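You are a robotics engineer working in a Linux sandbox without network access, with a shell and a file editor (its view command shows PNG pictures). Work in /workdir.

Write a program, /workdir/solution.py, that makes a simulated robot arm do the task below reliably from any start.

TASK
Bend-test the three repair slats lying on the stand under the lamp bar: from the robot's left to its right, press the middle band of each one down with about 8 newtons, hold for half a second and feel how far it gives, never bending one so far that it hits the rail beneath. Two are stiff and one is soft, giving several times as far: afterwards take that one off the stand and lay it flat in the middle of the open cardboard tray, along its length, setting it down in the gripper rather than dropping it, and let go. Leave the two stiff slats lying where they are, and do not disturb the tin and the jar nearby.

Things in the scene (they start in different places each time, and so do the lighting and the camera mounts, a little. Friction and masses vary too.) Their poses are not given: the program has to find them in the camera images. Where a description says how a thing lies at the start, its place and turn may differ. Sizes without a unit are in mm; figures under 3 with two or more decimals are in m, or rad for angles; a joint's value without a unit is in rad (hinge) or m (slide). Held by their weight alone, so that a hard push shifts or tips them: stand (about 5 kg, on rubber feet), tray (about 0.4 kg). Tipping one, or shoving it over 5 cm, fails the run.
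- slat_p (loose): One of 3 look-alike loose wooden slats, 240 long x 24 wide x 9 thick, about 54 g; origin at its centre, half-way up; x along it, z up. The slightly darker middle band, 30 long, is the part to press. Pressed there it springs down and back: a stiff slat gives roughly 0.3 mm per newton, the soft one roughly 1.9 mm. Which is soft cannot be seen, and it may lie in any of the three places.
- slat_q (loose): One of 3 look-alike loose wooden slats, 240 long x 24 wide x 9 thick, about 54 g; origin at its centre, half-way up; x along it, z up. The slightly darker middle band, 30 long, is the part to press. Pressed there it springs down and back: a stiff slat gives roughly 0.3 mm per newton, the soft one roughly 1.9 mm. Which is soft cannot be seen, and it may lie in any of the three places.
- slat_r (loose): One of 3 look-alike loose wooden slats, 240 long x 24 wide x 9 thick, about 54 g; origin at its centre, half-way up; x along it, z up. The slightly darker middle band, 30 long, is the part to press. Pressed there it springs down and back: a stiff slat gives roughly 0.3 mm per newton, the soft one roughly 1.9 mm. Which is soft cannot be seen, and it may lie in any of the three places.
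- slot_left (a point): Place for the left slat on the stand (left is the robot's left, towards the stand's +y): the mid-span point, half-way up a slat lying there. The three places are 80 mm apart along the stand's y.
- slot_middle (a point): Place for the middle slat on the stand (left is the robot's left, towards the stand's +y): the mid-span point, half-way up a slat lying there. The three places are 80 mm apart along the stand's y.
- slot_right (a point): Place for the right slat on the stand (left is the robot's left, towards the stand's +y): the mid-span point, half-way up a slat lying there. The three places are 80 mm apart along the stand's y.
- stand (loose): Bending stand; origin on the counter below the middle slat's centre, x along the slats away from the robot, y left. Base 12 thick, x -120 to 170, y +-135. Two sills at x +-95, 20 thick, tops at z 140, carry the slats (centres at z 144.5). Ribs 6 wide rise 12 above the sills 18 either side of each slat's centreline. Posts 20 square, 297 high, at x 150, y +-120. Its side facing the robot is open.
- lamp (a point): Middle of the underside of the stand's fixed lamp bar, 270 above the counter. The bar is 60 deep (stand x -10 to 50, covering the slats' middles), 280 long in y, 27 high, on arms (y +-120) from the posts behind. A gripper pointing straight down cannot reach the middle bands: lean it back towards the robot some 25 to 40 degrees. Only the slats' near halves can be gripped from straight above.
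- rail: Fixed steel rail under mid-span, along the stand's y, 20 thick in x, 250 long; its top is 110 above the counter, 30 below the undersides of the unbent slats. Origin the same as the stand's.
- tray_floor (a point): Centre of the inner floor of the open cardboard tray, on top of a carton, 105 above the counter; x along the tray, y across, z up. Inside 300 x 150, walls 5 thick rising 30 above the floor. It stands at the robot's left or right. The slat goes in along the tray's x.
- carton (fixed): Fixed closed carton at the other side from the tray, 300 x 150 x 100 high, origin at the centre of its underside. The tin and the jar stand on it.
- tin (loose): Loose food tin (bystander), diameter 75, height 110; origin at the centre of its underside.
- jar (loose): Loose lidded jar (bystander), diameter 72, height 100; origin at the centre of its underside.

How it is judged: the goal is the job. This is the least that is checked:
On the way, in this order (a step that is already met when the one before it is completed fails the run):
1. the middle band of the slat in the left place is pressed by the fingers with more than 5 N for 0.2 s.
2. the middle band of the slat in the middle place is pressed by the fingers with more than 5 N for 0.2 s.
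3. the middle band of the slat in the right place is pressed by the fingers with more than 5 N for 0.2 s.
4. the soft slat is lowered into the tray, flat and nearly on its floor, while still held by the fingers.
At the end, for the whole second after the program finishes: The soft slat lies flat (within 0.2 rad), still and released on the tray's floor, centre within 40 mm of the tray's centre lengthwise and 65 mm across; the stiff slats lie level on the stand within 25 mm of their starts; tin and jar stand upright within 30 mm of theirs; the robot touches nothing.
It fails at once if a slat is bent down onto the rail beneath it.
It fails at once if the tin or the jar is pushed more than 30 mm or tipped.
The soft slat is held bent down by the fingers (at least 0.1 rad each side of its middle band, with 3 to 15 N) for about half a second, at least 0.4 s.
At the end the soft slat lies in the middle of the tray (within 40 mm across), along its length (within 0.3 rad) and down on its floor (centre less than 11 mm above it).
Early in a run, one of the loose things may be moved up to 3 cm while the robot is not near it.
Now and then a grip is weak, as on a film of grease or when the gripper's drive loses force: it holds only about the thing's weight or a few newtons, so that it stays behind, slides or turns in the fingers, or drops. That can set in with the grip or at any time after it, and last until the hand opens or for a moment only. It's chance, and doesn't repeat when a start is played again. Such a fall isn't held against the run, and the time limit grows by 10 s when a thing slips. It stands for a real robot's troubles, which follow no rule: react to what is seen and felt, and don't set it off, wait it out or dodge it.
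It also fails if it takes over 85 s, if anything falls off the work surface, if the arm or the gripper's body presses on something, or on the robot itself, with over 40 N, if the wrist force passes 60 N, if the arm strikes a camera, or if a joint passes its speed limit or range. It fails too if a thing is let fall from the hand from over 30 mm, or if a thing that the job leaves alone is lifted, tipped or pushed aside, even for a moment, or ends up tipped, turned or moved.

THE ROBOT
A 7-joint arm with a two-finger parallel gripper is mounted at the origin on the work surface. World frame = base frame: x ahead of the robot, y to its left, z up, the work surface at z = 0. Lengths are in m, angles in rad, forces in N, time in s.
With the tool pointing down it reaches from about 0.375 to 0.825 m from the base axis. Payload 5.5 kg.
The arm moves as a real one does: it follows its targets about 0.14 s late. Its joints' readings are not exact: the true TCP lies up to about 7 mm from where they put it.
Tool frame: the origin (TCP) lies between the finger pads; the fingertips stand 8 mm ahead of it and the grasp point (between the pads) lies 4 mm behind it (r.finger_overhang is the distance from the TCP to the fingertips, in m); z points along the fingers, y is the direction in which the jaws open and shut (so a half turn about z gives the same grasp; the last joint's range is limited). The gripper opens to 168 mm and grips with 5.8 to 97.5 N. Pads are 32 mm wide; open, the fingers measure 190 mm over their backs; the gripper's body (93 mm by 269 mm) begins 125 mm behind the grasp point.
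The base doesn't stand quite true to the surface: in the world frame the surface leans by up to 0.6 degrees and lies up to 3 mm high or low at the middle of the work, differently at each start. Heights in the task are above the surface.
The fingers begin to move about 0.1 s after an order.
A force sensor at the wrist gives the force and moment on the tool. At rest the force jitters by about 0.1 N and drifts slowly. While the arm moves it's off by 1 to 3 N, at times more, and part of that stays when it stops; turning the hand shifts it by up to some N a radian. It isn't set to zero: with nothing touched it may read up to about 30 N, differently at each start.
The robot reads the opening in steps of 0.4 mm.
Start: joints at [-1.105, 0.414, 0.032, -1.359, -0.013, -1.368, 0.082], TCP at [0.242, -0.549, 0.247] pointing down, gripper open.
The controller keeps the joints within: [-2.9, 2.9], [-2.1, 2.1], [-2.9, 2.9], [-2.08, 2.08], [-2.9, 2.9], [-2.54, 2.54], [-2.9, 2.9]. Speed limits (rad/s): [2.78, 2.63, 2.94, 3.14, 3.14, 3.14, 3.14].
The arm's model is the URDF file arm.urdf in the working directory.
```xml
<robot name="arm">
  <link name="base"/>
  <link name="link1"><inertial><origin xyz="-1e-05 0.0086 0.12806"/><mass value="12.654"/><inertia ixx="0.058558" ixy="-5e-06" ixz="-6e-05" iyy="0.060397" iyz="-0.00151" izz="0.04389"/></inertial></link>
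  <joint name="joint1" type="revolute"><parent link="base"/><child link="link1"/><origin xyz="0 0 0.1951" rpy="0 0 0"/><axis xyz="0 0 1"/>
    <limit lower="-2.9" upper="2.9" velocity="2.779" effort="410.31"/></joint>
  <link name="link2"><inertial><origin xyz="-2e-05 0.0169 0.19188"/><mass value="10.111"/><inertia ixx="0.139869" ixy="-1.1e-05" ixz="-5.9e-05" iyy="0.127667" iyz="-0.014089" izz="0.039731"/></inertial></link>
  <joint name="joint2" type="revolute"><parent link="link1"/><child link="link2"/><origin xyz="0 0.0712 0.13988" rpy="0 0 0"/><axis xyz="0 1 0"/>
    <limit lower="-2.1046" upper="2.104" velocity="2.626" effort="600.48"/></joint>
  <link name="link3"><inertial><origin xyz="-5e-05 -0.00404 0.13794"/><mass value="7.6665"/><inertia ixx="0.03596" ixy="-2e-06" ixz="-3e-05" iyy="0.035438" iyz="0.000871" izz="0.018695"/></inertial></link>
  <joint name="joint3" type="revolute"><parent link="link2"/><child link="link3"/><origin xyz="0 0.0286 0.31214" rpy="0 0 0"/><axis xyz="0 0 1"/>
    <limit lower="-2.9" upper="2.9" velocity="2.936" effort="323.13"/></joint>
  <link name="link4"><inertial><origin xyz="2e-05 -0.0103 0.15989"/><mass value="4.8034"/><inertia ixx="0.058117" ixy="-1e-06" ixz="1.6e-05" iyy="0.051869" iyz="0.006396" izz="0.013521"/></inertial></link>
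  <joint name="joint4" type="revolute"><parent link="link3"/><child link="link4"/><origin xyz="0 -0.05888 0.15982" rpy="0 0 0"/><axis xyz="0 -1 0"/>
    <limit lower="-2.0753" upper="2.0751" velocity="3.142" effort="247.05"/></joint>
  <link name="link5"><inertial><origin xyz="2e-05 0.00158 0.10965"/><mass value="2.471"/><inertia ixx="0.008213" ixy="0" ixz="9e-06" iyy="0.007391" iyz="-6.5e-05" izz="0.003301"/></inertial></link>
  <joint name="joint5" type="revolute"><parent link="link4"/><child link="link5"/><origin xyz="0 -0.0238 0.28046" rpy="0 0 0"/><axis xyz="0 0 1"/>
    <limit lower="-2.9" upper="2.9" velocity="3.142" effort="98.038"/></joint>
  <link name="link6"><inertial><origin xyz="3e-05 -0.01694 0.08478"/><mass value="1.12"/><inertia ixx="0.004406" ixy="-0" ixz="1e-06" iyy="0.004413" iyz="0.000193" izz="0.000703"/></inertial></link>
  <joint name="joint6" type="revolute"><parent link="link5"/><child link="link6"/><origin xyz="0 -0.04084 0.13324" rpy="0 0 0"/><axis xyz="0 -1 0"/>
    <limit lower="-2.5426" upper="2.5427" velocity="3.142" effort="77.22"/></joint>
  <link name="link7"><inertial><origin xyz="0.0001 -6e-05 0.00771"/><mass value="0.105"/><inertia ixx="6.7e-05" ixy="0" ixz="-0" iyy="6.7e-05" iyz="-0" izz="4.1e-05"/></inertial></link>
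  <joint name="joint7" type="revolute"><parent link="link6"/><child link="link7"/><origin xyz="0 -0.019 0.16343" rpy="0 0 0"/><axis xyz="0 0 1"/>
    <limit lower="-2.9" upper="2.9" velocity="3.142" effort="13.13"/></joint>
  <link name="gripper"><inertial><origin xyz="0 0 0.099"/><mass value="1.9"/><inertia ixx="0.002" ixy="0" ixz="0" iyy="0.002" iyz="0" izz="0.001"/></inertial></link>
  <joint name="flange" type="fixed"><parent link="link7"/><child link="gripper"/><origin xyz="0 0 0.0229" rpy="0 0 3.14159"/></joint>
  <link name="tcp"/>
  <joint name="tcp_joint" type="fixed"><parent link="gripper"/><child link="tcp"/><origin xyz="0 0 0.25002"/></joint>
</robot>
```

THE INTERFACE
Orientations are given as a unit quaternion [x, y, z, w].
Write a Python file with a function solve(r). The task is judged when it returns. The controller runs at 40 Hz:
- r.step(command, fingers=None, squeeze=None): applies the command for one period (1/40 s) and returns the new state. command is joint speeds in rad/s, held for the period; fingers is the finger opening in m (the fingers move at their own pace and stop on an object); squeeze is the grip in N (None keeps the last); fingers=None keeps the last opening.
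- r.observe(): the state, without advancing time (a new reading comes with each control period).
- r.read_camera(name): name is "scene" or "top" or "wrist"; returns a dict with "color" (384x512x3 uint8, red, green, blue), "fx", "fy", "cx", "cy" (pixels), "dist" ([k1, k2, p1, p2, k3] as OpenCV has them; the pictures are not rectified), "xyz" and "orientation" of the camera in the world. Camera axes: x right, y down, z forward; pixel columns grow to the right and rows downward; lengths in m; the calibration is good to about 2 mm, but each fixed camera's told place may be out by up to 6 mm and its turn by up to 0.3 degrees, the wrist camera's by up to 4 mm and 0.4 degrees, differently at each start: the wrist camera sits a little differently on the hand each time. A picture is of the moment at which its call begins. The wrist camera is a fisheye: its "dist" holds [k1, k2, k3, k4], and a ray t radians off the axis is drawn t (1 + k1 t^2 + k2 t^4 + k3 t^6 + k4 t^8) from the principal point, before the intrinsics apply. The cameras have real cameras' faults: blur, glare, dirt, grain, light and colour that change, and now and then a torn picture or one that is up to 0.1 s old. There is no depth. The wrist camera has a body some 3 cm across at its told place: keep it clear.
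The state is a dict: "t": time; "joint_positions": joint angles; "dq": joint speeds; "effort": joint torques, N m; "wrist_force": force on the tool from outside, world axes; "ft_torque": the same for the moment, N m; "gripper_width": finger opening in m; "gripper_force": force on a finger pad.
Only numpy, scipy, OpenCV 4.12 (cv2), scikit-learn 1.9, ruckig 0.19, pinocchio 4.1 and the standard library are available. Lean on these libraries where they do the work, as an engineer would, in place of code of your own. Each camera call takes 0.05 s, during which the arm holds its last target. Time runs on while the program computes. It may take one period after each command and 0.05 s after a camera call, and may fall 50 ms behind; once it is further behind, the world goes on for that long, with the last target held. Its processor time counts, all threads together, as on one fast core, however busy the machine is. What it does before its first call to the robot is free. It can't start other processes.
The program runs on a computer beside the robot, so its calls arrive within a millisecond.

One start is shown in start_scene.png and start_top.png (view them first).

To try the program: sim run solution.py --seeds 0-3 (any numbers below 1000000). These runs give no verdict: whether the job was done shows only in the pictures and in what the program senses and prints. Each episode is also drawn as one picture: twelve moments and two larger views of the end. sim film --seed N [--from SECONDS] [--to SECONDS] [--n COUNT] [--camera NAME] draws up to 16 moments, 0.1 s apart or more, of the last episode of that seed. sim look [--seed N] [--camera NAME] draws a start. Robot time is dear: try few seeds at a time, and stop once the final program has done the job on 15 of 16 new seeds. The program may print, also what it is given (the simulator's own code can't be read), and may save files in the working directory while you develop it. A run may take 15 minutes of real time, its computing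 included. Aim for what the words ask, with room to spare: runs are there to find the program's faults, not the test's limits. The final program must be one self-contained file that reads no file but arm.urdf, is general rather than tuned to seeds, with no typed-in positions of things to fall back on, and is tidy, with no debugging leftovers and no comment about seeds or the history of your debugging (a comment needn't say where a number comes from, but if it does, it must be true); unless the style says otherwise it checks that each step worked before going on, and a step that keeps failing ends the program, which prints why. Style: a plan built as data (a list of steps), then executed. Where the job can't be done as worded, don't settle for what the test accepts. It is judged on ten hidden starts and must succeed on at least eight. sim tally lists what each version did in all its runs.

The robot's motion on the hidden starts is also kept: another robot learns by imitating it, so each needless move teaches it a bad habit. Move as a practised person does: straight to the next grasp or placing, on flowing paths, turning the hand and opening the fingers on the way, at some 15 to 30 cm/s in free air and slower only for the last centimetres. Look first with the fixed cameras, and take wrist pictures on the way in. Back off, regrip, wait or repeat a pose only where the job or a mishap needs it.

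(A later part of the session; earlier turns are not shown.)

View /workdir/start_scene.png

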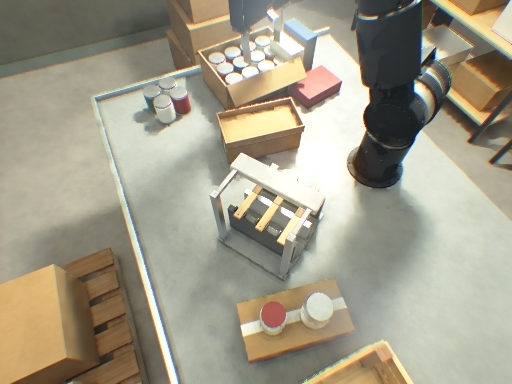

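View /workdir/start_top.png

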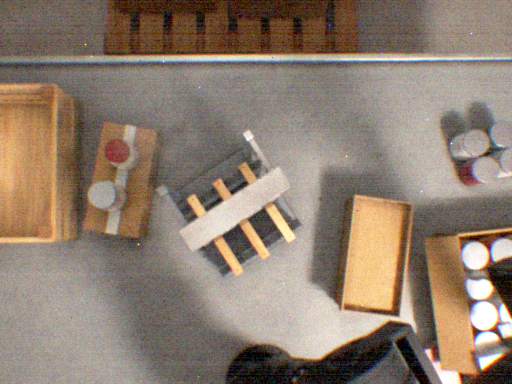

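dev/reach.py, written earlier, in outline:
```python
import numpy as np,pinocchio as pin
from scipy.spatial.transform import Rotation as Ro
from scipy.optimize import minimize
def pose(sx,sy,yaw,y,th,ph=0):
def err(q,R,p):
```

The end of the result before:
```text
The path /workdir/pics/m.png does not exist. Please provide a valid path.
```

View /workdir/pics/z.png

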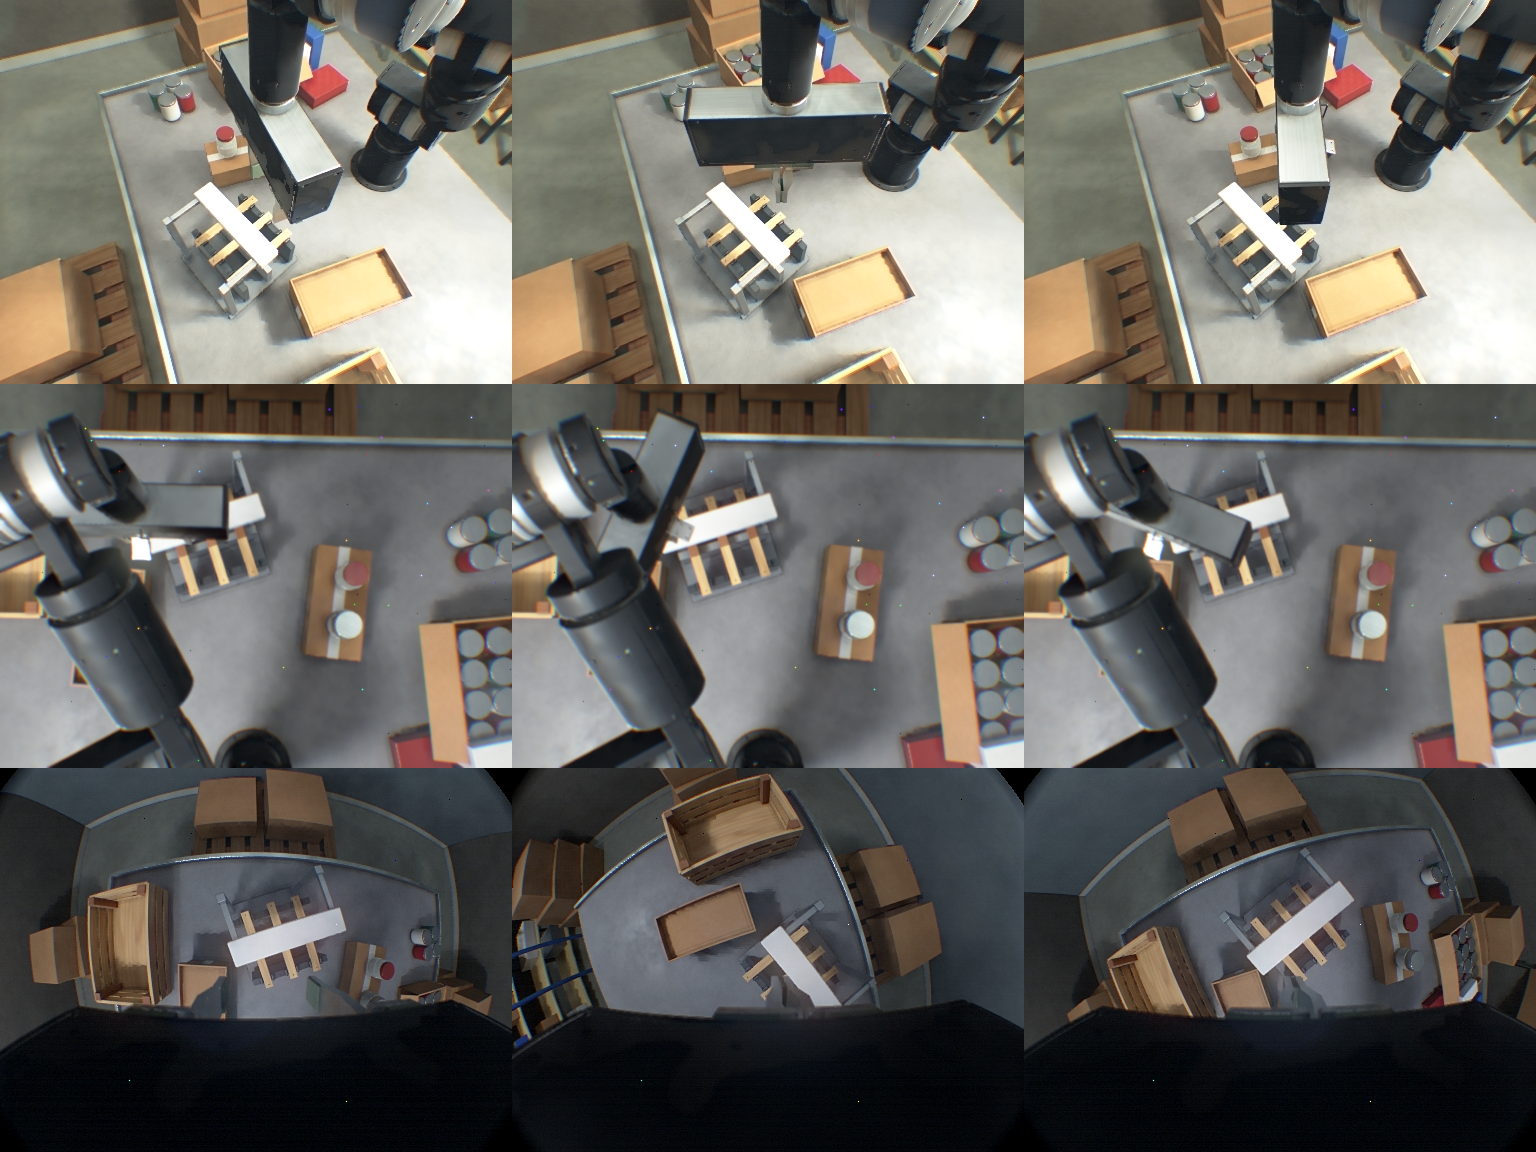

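```bash
cd /workdir; ls -t pics | head -60 | tr '\n' ' '; cat > dev/ov.py <<'E'
import pickle,cv2,numpy as np,pinocchio as pin,itertools
from scipy.spatial.transform import Rotation as Ro
m=pin.buildModelFromUrdf('arm.urdf');d=m.createData();f=m.getFrameId('tcp')
log,P=pickle.load(open('data/pose.pkl','rb'))
def proj(p,X):
    Y=(X-p['xyz'])@Ro.from_quat(p['orientation']).as_matrix();x=Y[:,:2]/Y[:,2:];x=x*(1+p['dist'][0]*(x**2).sum(1,keepdims=True))
    return x*[p['fx'],p['fy']]+[p['cx'],p['cy']]
out=[]
for k,(u,v) in ((0,(170,20)),(3,(150,20)),(6,(150,20)),(1,(20,20)),(4,(20,20)),(7,(20,20))):
    p=P[k];pin.framesForwardKinematics(m,d,p['state']['joint_positions']);T=d.oMf[f]
    im=cv2.resize(np.uint8(255*(p['color'][v:v+220,u:u+240,::-1]/255)**.6),None,fx=3,fy=3,interpolation=cv2.INTER_CUBIC)
    for lo,hi,col in (((-.03,-.1345,-.25),(.03,.1345,-.129),(0,255,0)),((-.016,-.011,-.016),(.016,.011,.008),(0,0,255)),((.052,-.04,-.244),(.082,-.01,-.214),(255,0,0))):
        C=np.array(list(itertools.product(*zip(lo,hi))));uv=(proj(p,C@T.rotation.T+T.translation)-[u,v]+.5)*3
        for a in range(8):
            for b in (1,2,4):
                if not a&b: cv2.line(im,tuple(uv[a].astype(int)),tuple(uv[a|b].astype(int)),col,1)
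    out.append(im)
cv2.imwrite('pics/z.png',np.vstack([np.hstack(out[:3]),np.hstack(out[3:])]))
E
python3 dev/ov.py
```

View /workdir/pics/z.png

```text
z.png film_9_1.png look_43.png look_42.png look_41.png look_40.png look_39.png look_38.png look_37.png look_36.png look_35.png look_34.png look_33.png look_32.png look_31.png look_30.png look_29.png look_28.png look_27.png look_26.png look_25.png look_24.png look_23.png look_22.png look_21.png look_20.png look_19.png look_18.png look_17.png look_16.png look_15.png look_14.png look_13.png look_12.png look_11.png look_10.png look_9.png look_8.png look_7.png look_6.png look_5.png look_4.png m_wrist.png m_scene.png m_top.png look_3.png look_2.png look_1.png
```

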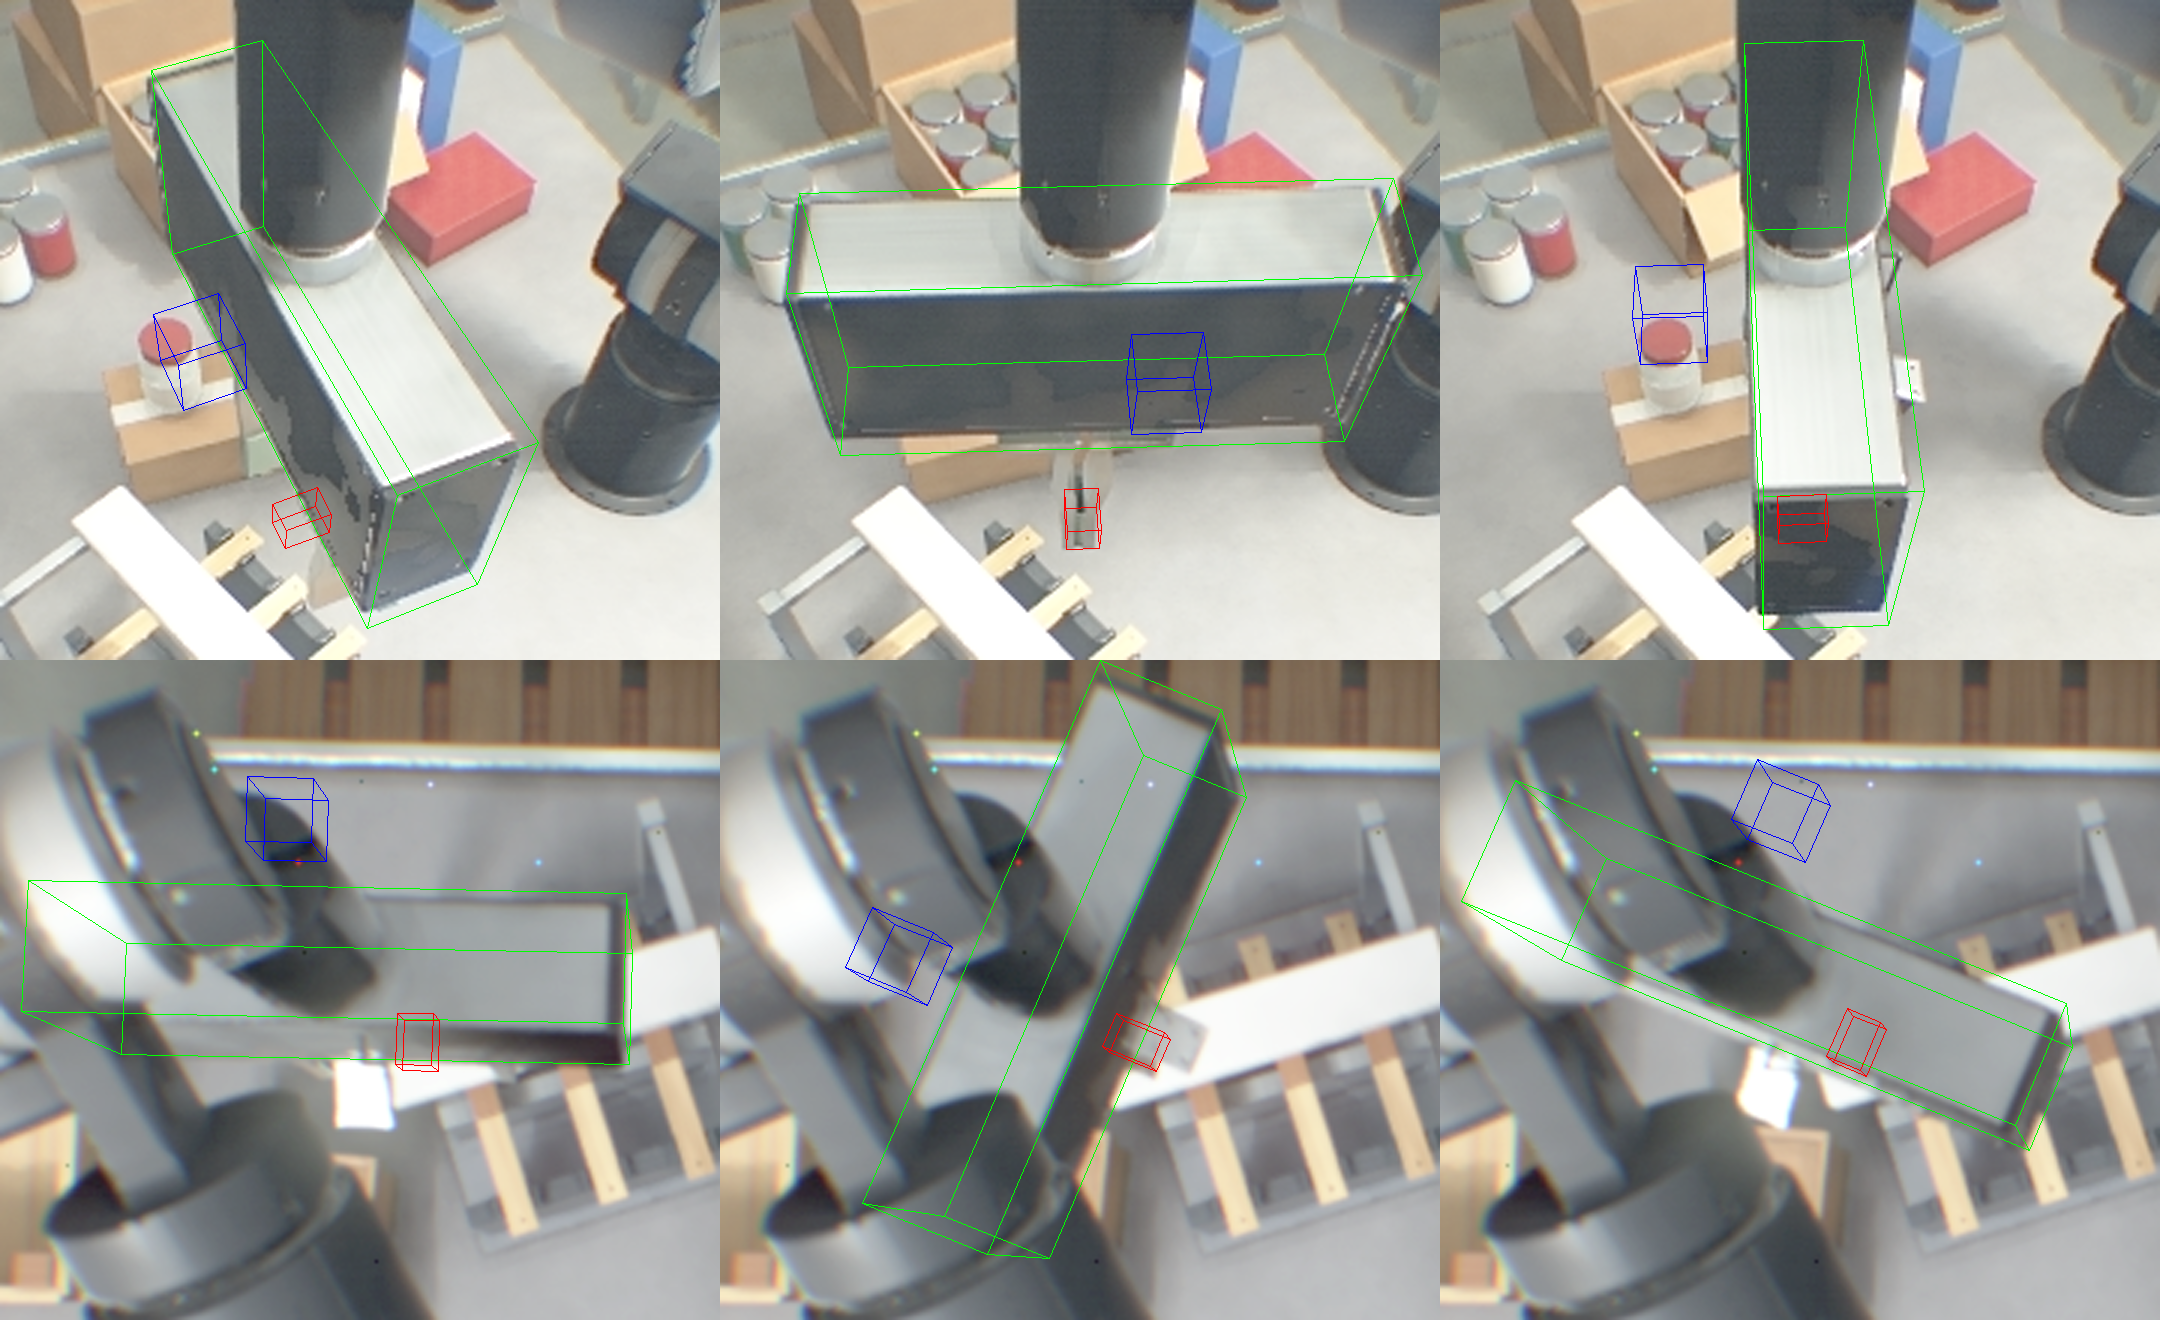

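```bash
cd /workdir; for i in $(seq 4 43); do mv pics/look_$i.png looks/top_$((i+6)).png; done; python3 -c "
import cv2,numpy as np
ims=[cv2.resize(cv2.imread(f'looks/top_{s}.png'),(320,240),interpolation=cv2.INTER_AREA) for s in range(10,50)]
cv2.imwrite('pics/m.png',np.vstack([np.hstack(ims[j:j+5]) for j in range(0,40,5)]))
import pickle
log,p=pickle.load(open('data/pose.pkl','rb'))
np.set_printoptions(precision=4,suppress=True,linewidth=200)
for q,s in log[::4]: print(round(s['t'],3),q[[0,3]],s['joint_positions'][[0,3]],s['wrist_force'].round(2),round(s['gripper_width'],4))
print(log[119][0]-log[119][1]['joint_positions'])
"
```

View /workdir/pics/m.png

```text
0.025 [-1.1055 -1.3598] [-1.1055 -1.3597] [  2.41 -14.68  -6.74] 0.1678
0.125 [-1.1038 -1.3588] [-1.1055 -1.3598] [  2.36 -14.56  -6.82] 0.1663
0.225 [-1.0964 -1.3547] [-1.1054 -1.3595] [  1.68 -14.74  -7.15] 0.1493
0.325 [-1.0797 -1.3454] [-1.1011 -1.356 ] [  1.48 -15.19  -6.85] 0.1278
0.425 [-1.0516 -1.3298] [-1.087  -1.3476] [  1.03 -14.86  -6.74] 0.1067
0.525 [-1.0107 -1.307 ] [-1.0609 -1.3332] [  0.46 -14.27  -6.53] 0.1007
0.625 [-0.9565 -1.2769] [-1.0227 -1.3122] [  0.85 -14.6   -7.34] 0.1003
0.725 [-0.8895 -1.2396] [-0.9723 -1.2843] [  0.98 -15.72  -9.  ] 0.0999
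0.825 [-0.8105 -1.1957] [-0.9092 -1.2491] [  1.12 -16.    -7.56] 0.0999
0.925 [-0.7212 -1.1461] [-0.8338 -1.207 ] [  1.1  -15.99  -8.22] 0.0999
1.025 [-0.6236 -1.0918] [-0.7474 -1.159 ] [  1.99 -16.29  -7.04] 0.0999
1.125 [-0.5199 -1.0341] [-0.652  -1.1061] [  2.49 -16.02  -7.39] 0.0999
1.225 [-0.4129 -0.9746] [-0.5497 -1.0494] [  2.95 -15.23  -6.61] 0.0999
1.325 [-0.3052 -0.9147] [-0.4433 -0.9905] [  5.02 -14.75  -6.07] 0.0999
1.425 [-0.1995 -0.8559] [-0.3352 -0.9307] [  7.13 -13.3   -7.45] 0.0999
1.525 [-0.0985 -0.7998] [-0.2285 -0.8716] [  4.92 -13.36  -6.06] 0.0999
1.625 [-0.0048 -0.7476] [-0.1256 -0.8148] [  3.9  -11.61  -7.47] 0.0999
1.725 [ 0.0796 -0.7007] [-0.0292 -0.7615] [  3.15 -12.36  -6.46] 0.0999
1.825 [ 0.1527 -0.66  ] [ 0.0583 -0.7131] [  4.51 -10.79  -4.63] 0.0999
1.925 [ 0.2134 -0.6263] [ 0.1352 -0.6706] [  4.4  -11.45  -5.83] 0.0999
2.025 [ 0.2609 -0.5998] [ 0.1998 -0.6348] [  2.89 -11.4   -6.68] 0.0999
2.125 [ 0.2954 -0.5807] [ 0.2515 -0.6062] [  2.27 -10.21  -6.21] 0.0999
2.225 [ 0.3175 -0.5684] [ 0.2899 -0.585 ] [  3.95 -10.72  -6.51] 0.0999
2.325 [ 0.3292 -0.5619] [ 0.3152 -0.5708] [  2.62 -11.43  -6.03] 0.0999
2.425 [ 0.3333 -0.5596] [ 0.3281 -0.5632] [  2.51 -12.1   -6.35] 0.0999
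2.525 [ 0.3337 -0.5594] [ 0.3321 -0.5602] [  2.66 -12.29  -6.61] 0.0999
2.625 [ 0.3337 -0.5594] [ 0.3323 -0.5595] [  2.93 -12.83  -6.74] 0.0999
2.725 [ 0.3337 -0.5594] [ 0.3323 -0.5594] [  2.91 -12.96  -6.91] 0.0999
2.825 [ 0.3337 -0.5594] [ 0.3323 -0.5592] [  2.95 -12.79  -6.83] 0.0999
2.925 [ 0.3337 -0.5594] [ 0.3323 -0.5591] [  2.81 -12.8   -6.81] 0.0999
3.175 [ 0.3337 -0.5594] [ 0.333 -0.559] [  2.96 -12.81  -6.8 ] 0.0999
3.275 [ 0.3337 -0.5594] [ 0.3334 -0.559 ] [  3.08 -12.81  -6.9 ] 0.0984
3.375 [ 0.3337 -0.5594] [ 0.3336 -0.559 ] [  2.88 -12.85  -6.92] 0.0814
3.475 [ 0.3337 -0.5594] [ 0.3337 -0.559 ] [  3.34 -12.73  -6.64] 0.0603
3.575 [ 0.3337 -0.5594] [ 0.3337 -0.559 ] [  2.94 -12.72  -7.08] 0.0385
3.675 [ 0.3337 -0.5594] [ 0.3337 -0.5589] [  2.58 -12.54  -7.54] 0.0166
3.775 [ 0.3337 -0.5594] [ 0.3337 -0.559 ] [  3.   -11.98  -6.85] 0.0023
3.875 [ 0.3337 -0.5594] [ 0.3337 -0.5589] [  2.23 -11.91  -7.42] 0.0004
3.975 [ 0.3337 -0.5594] [ 0.3337 -0.5589] [  1.57 -11.73  -7.79] 0.0004
4.075 [ 0.3337 -0.5594] [ 0.3336 -0.5589] [  2.03 -11.38  -6.89] 0.0004
4.175 [ 0.3337 -0.5594] [ 0.3337 -0.5589] [  2.06 -11.83  -6.57] 0.0004
4.275 [ 0.3337 -0.5594] [ 0.3337 -0.559 ] [  2.2  -11.65  -6.72] 0.0004
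4.375 [ 0.3337 -0.5594] [ 0.3337 -0.559 ] [  1.76 -11.71  -6.57] 0.0004
4.475 [ 0.3337 -0.5594] [ 0.3337 -0.559 ] [  1.65 -11.93  -6.8 ] 0.0004
4.575 [ 0.3337 -0.5594] [ 0.3337 -0.559 ] [  1.87 -11.88  -6.81] 0.0004
4.675 [ 0.3337 -0.5594] [ 0.3336 -0.5589] [  1.62 -11.97  -6.89] 0.0004
4.775 [ 0.3337 -0.5594] [ 0.3336 -0.5589] [  1.63 -11.79  -6.76] 0.0004
5.025 [ 0.3337 -0.5594] [ 0.3336 -0.559 ] [  1.62 -11.85  -6.78] 0.0004
5.125 [ 0.3337 -0.5594] [ 0.3337 -0.559 ] [  1.66 -11.88  -6.74] 0.0004
5.225 [ 0.3337 -0.5594] [ 0.3337 -0.559 ] [  1.82 -11.49  -6.74] 0.0004
5.325 [ 0.3337 -0.5594] [ 0.3337 -0.559 ] [  1.41 -11.75  -6.43] 0.0004
5.425 [ 0.3337 -0.5594] [ 0.3337 -0.559 ] [  1.78 -12.01  -7.26] 0.0004
5.525 [ 0.3337 -0.5594] [ 0.3337 -0.5589] [  2.48 -11.88  -6.21] 0.0004
5.625 [ 0.3337 -0.5594] [ 0.3337 -0.5589] [  1.85 -11.59  -6.64] 0.0004
5.725 [ 0.3337 -0.5594] [ 0.3337 -0.559 ] [  2.42 -11.78  -7.04] 0.0004
5.825 [ 0.3337 -0.5594] [ 0.3336 -0.5589] [  2.42 -12.13  -6.93] 0.0004
5.925 [ 0.3337 -0.5594] [ 0.3336 -0.5589] [  2.35 -12.12  -7.45] 0.0004
6.025 [ 0.3337 -0.5594] [ 0.3337 -0.559 ] [  3.29 -13.09  -6.57] 0.0004
6.125 [ 0.3337 -0.5594] [ 0.3337 -0.559 ] [  3.15 -12.74  -6.76] 0.0004
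6.225 [ 0.3337 -0.5594] [ 0.3337 -0.559 ] [  2.92 -12.71  -6.47] 0.0004
6.325 [ 0.3337 -0.5594] [ 0.3337 -0.559 ] [  2.78 -13.4   -7.01] 0.0004
6.425 [ 0.3337 -0.5594] [ 0.3337 -0.559 ] [  3.29 -13.17  -6.53] 0.0004
6.525 [ 0.3337 -0.5594] [ 0.3337 -0.559 ] [  3.38 -13.71  -6.74] 0.0004
6.625 [ 0.3337 -0.5594] [ 0.3337 -0.559 ] [  3.39 -13.36  -6.72] 0.0004
6.725 [ 0.3337 -0.5594] [ 0.3337 -0.5589] [  3.32 -13.54  -6.56] 0.0004
6.825 [ 0.3337 -0.5594] [ 0.3336 -0.5589] [  3.3  -13.43  -6.59] 0.0004
[ 0.0013  0.0007  0.0002 -0.0004  0.0001 -0.      0.    ]
```

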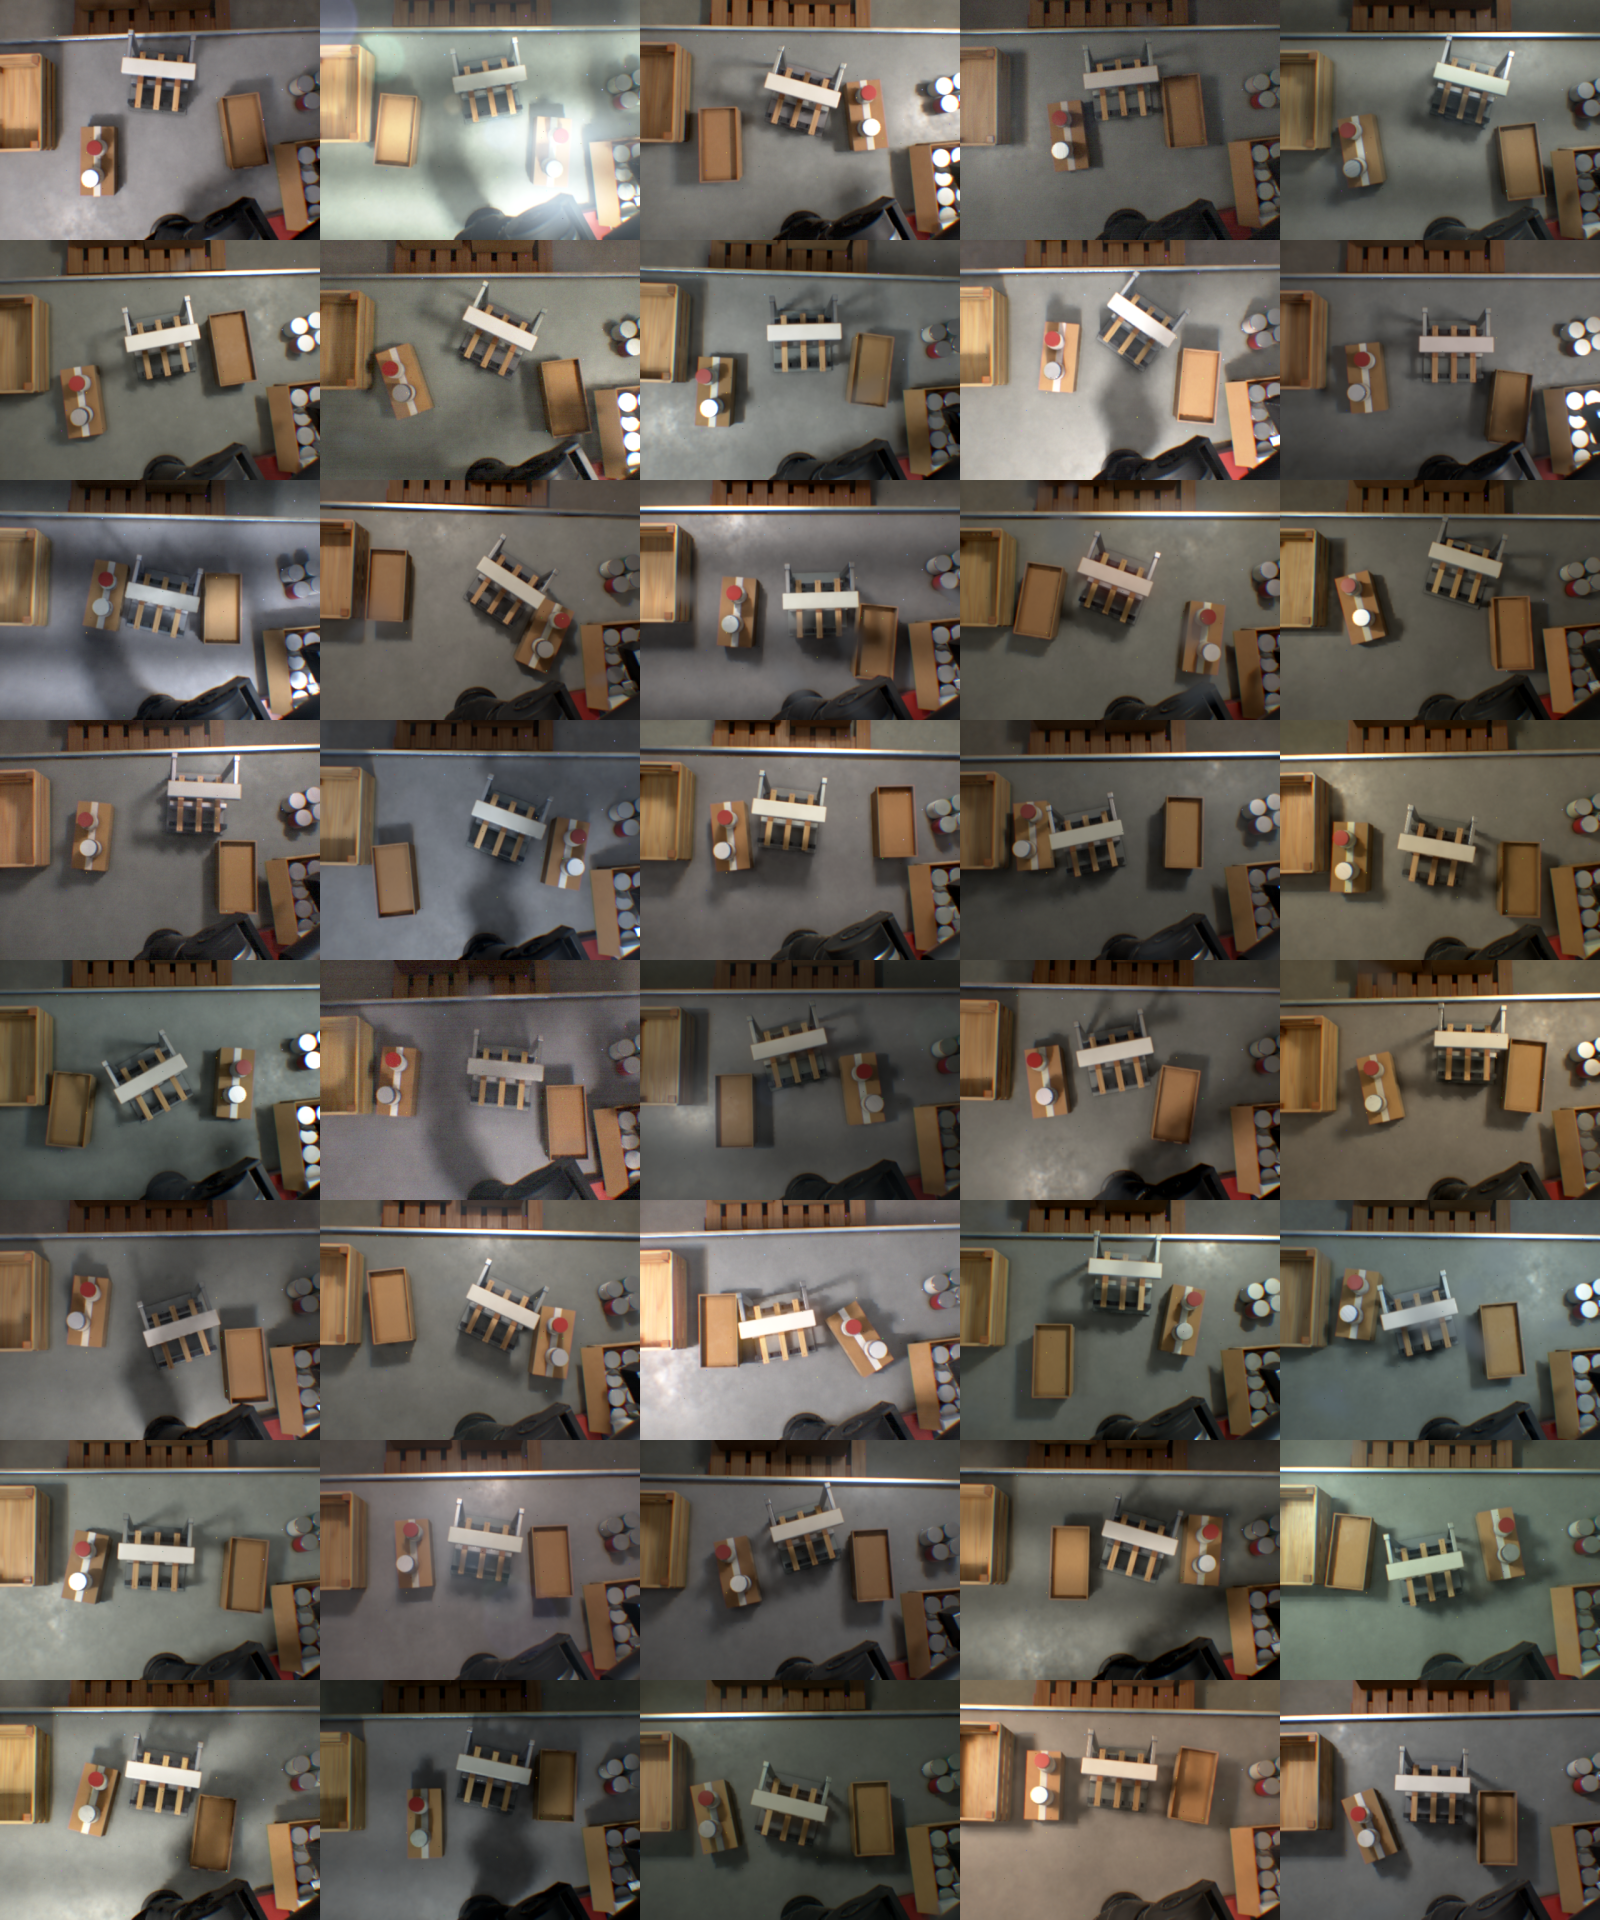

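```bash
cd /workdir; cat > dev/reach2.py <<'E'
from reach import *
import pickle
def ik(R,p,q3):
    q=np.array([1.03,.95,q3,-2.0,1.5,-1,-1.11]);ix=[0,1,3,4,5,6]
    for i in range(60):
        J=pin.computeFrameJacobian(m,d,q,f,pin.LOCAL_WORLD_ALIGNED)[:,ix];pin.framesForwardKinematics(m,d,q);T=d.oMf[f]
        e=np.r_[p-T.translation,pin.log3(R@T.rotation.T)]
        dq=np.linalg.solve(J.T@J+1e-6*np.eye(6),J.T@e);q[ix]+=dq*min(1,.3/np.abs(dq).max())
    return q,np.linalg.norm(e)
for sx in (.42,.44,.47,.5,.68):
  for yaw in (-.5,0,.5):
    print(sx,yaw,end=': ')
    for th in (22,25,28,31):
      print(th,[round(float(min(2.08+ik(*pose(sx,0,yaw,y,np.radians(th)),q3)[0][3] for y in(-.08,0,.08))),2) for q3 in (-1.4,-1.55,-1.7)],end=' ')
    print()
for ph in (-.3,-.15,0,.15,.3): print(ph,ik(*pose(.44,0,0,0,.45,ph),-1.55))
for t in ((.35,.27,.25),(.35,-.27,-.25),(.35,.4,-.25),(.55,.4,.25),(.55,-.4,.25)):
    R,p=pose(*t,0,.5);p[2]-=.035;print(t,ik(R,p,-1.55))
log,p=pickle.load(open('data/pose.pkl','rb'))
Q=np.array([l[0] for l in log]);A=np.array([l[1]['joint_positions'] for l in log])
for k in range(120,185,2): print(k,Q[k,6].round(4),A[k,6].round(4),end=' | ')
E
PYTHONPATH=dev python3 dev/reach2.py
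```

```text
Traceback (most recent call last):
  File "/workdir/dev/reach2.py", line 1, in <module>
    from reach import *
  File "/workdir/dev/reach.py", line 1, in <module>
    import numpy as np,pinocchio as pin
ModuleNotFoundError: No module named 'pinocchio'
```

```bash
cd /workdir; python3 dev/reach2.py
```

```text
0.42 -0.5: 22 [-0.09, -0.03, -0.02] 25 [-0.2, -0.08, -0.07] 28 [-0.24, -0.14, -0.12] 31 [-0.28, -0.18, -0.16] 
0.42 0: 22 [0.0, 0.02, 0.03] 25 [-0.06, -0.03, -0.03] 28 [-0.15, -0.08, -0.08] 31 [-0.2, -0.14, -0.13] 
0.42 0.5: 22 [-0.04, -0.01, -0.01] 25 [-0.13, -0.06, -0.06] 28 [-0.09, -0.11, -0.1] 31 [-0.13, -0.15, -0.15] 
0.44 -0.5: 22 [-0.02, 0.01, 0.02] 25 [-0.08, -0.04, -0.03] 28 [-0.15, -0.09, -0.08] 31 [-0.21, -0.13, -0.12] 
0.44 0: 22 [0.05, 0.07, 0.07] 25 [-0.0, 0.01, 0.01] 28 [-0.06, -0.04, -0.04] 31 [-0.12, -0.09, -0.1] 
0.44 0.5: 22 [0.02, 0.03, 0.03] 25 [-0.03, -0.02, -0.02] 28 [-0.09, -0.06, -0.07] 31 [-0.16, -0.11, -0.11] 
0.47 -0.5: 22 [0.06, 0.08, 0.08] 25 [0.01, 0.03, 0.04] 28 [-0.05, -0.02, -0.01] 31 [-0.1, -0.07, -0.06] 
0.47 0: 22 [0.12, 0.13, 0.13] 25 [0.07, 0.08, 0.08] 28 [0.01, 0.02, 0.02] 31 [-0.04, -0.03, -0.04] 
0.47 0.5: 22 [0.09, 0.09, 0.09] 25 [0.04, 0.05, 0.04] 28 [-0.01, -0.0, -0.01] 31 [-0.05, -0.05, -0.05] 
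0.5 -0.5: 22 [0.13, 0.15, 0.15] 25 [0.08, 0.1, 0.1] 28 [0.03, 0.05, 0.05] 31 [-0.02, 0.0, 0.0] 
0.5 0: 22 [0.19, 0.2, 0.2] 25 [0.14, 0.14, 0.14] 28 [0.08, 0.09, 0.08] 31 [0.03, 0.03, 0.03] 
0.5 0.5: 22 [0.15, 0.16, 0.16] 25 [0.11, 0.11, 0.11] 28 [0.06, 0.06, 0.06] 31 [0.01, 0.01, 0.01] 
0.68 -0.5: 22 [0.58, 0.58, 0.58] 25 [0.52, 0.52, 0.52] 28 [0.46, 0.47, 0.47] 31 [0.41, 0.42, 0.41] 
0.68 0: 22 [0.64, 0.64, 0.63] 25 [0.57, 0.57, 0.57] 28 [0.51, 0.51, 0.5] 31 [0.45, 0.45, 0.44] 
0.68 0.5: 22 [0.59, 0.59, 0.58] 25 [0.53, 0.53, 0.53] 28 [0.48, 0.48, 0.47] 31 [0.42, 0.42, 0.41] 
-0.3 (array([ 1.44,  1.08, -1.55, -2.07,  1.16, -0.79, -0.65]), np.float64(1.629073922095154e-16))
-0.15 (array([ 1.33,  0.94, -1.55, -2.08,  1.23, -0.83, -0.81]), np.float64(2.234632840059847e-16))
0 (array([ 1.14,  0.86, -1.55, -2.08,  1.33, -0.95, -1.  ]), np.float64(1.8238427419709336e-16))
0.15 (array([ 0.88,  0.87, -1.55, -2.07,  1.44, -1.19, -1.21]), np.float64(2.915416702197293e-16))
0.3 (array([ 0.59,  0.98, -1.55, -2.04,  1.54, -1.51, -1.39]), np.float64(3.1299065306526283e-16))
(0.35, 0.27, 0.25) (array([ 1.95,  1.11, -1.55, -2.12,  1.41, -0.86, -0.47]), np.float64(3.347148391182888e-16))
(0.35, -0.27, -0.25) (array([ 0.04,  1.05, -1.55, -2.11,  1.62, -1.41, -1.85]), np.float64(2.9722221767308355e-16))
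(0.35, 0.4, -0.25) (array([ 1.95,  1.39, -1.55, -1.65,  1.11, -1.12,  0.62]), np.float64(2.1721634245460828e-16))
(0.55, 0.4, 0.25) (array([ 1.47,  1.34, -1.55, -1.57,  1.53, -1.08, -0.4 ]), np.float64(3.204949123444522e-16))
(0.55, -0.4, 0.25) (array([-0.31,  1.35, -1.55, -1.36,  1.83, -1.76, -1.87]), np.float64(2.3554966882062683e-16))
120 0.4439 0.444 | 122 0.4414 0.4441 | 124 0.4325 0.444 | 126 0.4145 0.443 | 128 0.3855 0.434 | 130 0.3447 0.4181 | 132 0.292 0.3934 | 134 0.228 0.358 | 136 0.154 0.3115 | 138 0.0717 0.2542 | 140 -0.0168 0.1867 | 142 -0.1091 0.1105 | 144 -0.2028 0.0273 | 146 -0.2951 -0.0606 | 148 -0.3836 -0.1511 | 150 -0.4659 -0.2417 | 152 -0.5399 -0.3298 | 154 -0.6039 -0.4132 | 156 -0.6566 -0.4896 | 158 -0.6974 -0.5574 | 160 -0.7264 -0.615 | 162 -0.7444 -0.6617 | 164 -0.7533 -0.6971 | 166 -0.7559 -0.7219 | 168 -0.756 -0.7374 | 170 -0.756 -0.7462 | 172 -0.756 -0.7508 | 174 -0.756 -0.7531 | 176 -0.756 -0.7544 | 178 -0.756 -0.755 | 180 -0.756 -0.7553 | 182 -0.756 -0.7555 | 184 -0.756 -0.7556 |
```

```bash
cd /workdir; cat > dev/feat.py <<'E'
import pickle,cv2,numpy as np
D=[pickle.load(open(f'data/start{i}.pkl','rb')) for i in range(8)]
log,P=pickle.load(open('data/pose.pkl','rb'))
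ims=[D[0]['pics'][0]['color'],D[4]['pics'][1]['color'],D[5]['pics'][1]['color'],cv2.imread('looks/top_11.png')[...,::-1],cv2.imread('looks/top_48.png')[...,::-1],P[2]['color']]
rows=[]
for im in ims:
    x=cv2.GaussianBlur(im.astype(np.float32),(0,0),.8)
    s=x[::6,::6].reshape(-1,3);s=s[(s.min(1)>25)&(s.max(1)<245)]
    g=np.median(s/s.mean(1,keepdims=True),0);x/=g
    R,G,B=cv2.split(x);c=np.minimum(R-B,2.5*(G-B))
    rows.append(np.hstack([im[...,::-1],*[cv2.cvtColor(np.clip(a,0,255).astype(np.uint8),cv2.COLOR_GRAY2BGR) for a in (60+600*c/(R+G+B+40),60+2*c)]]))
cv2.imwrite('pics/z.png',np.vstack(rows))
E
python3 dev/feat.py
```

View /workdir/pics/z.png

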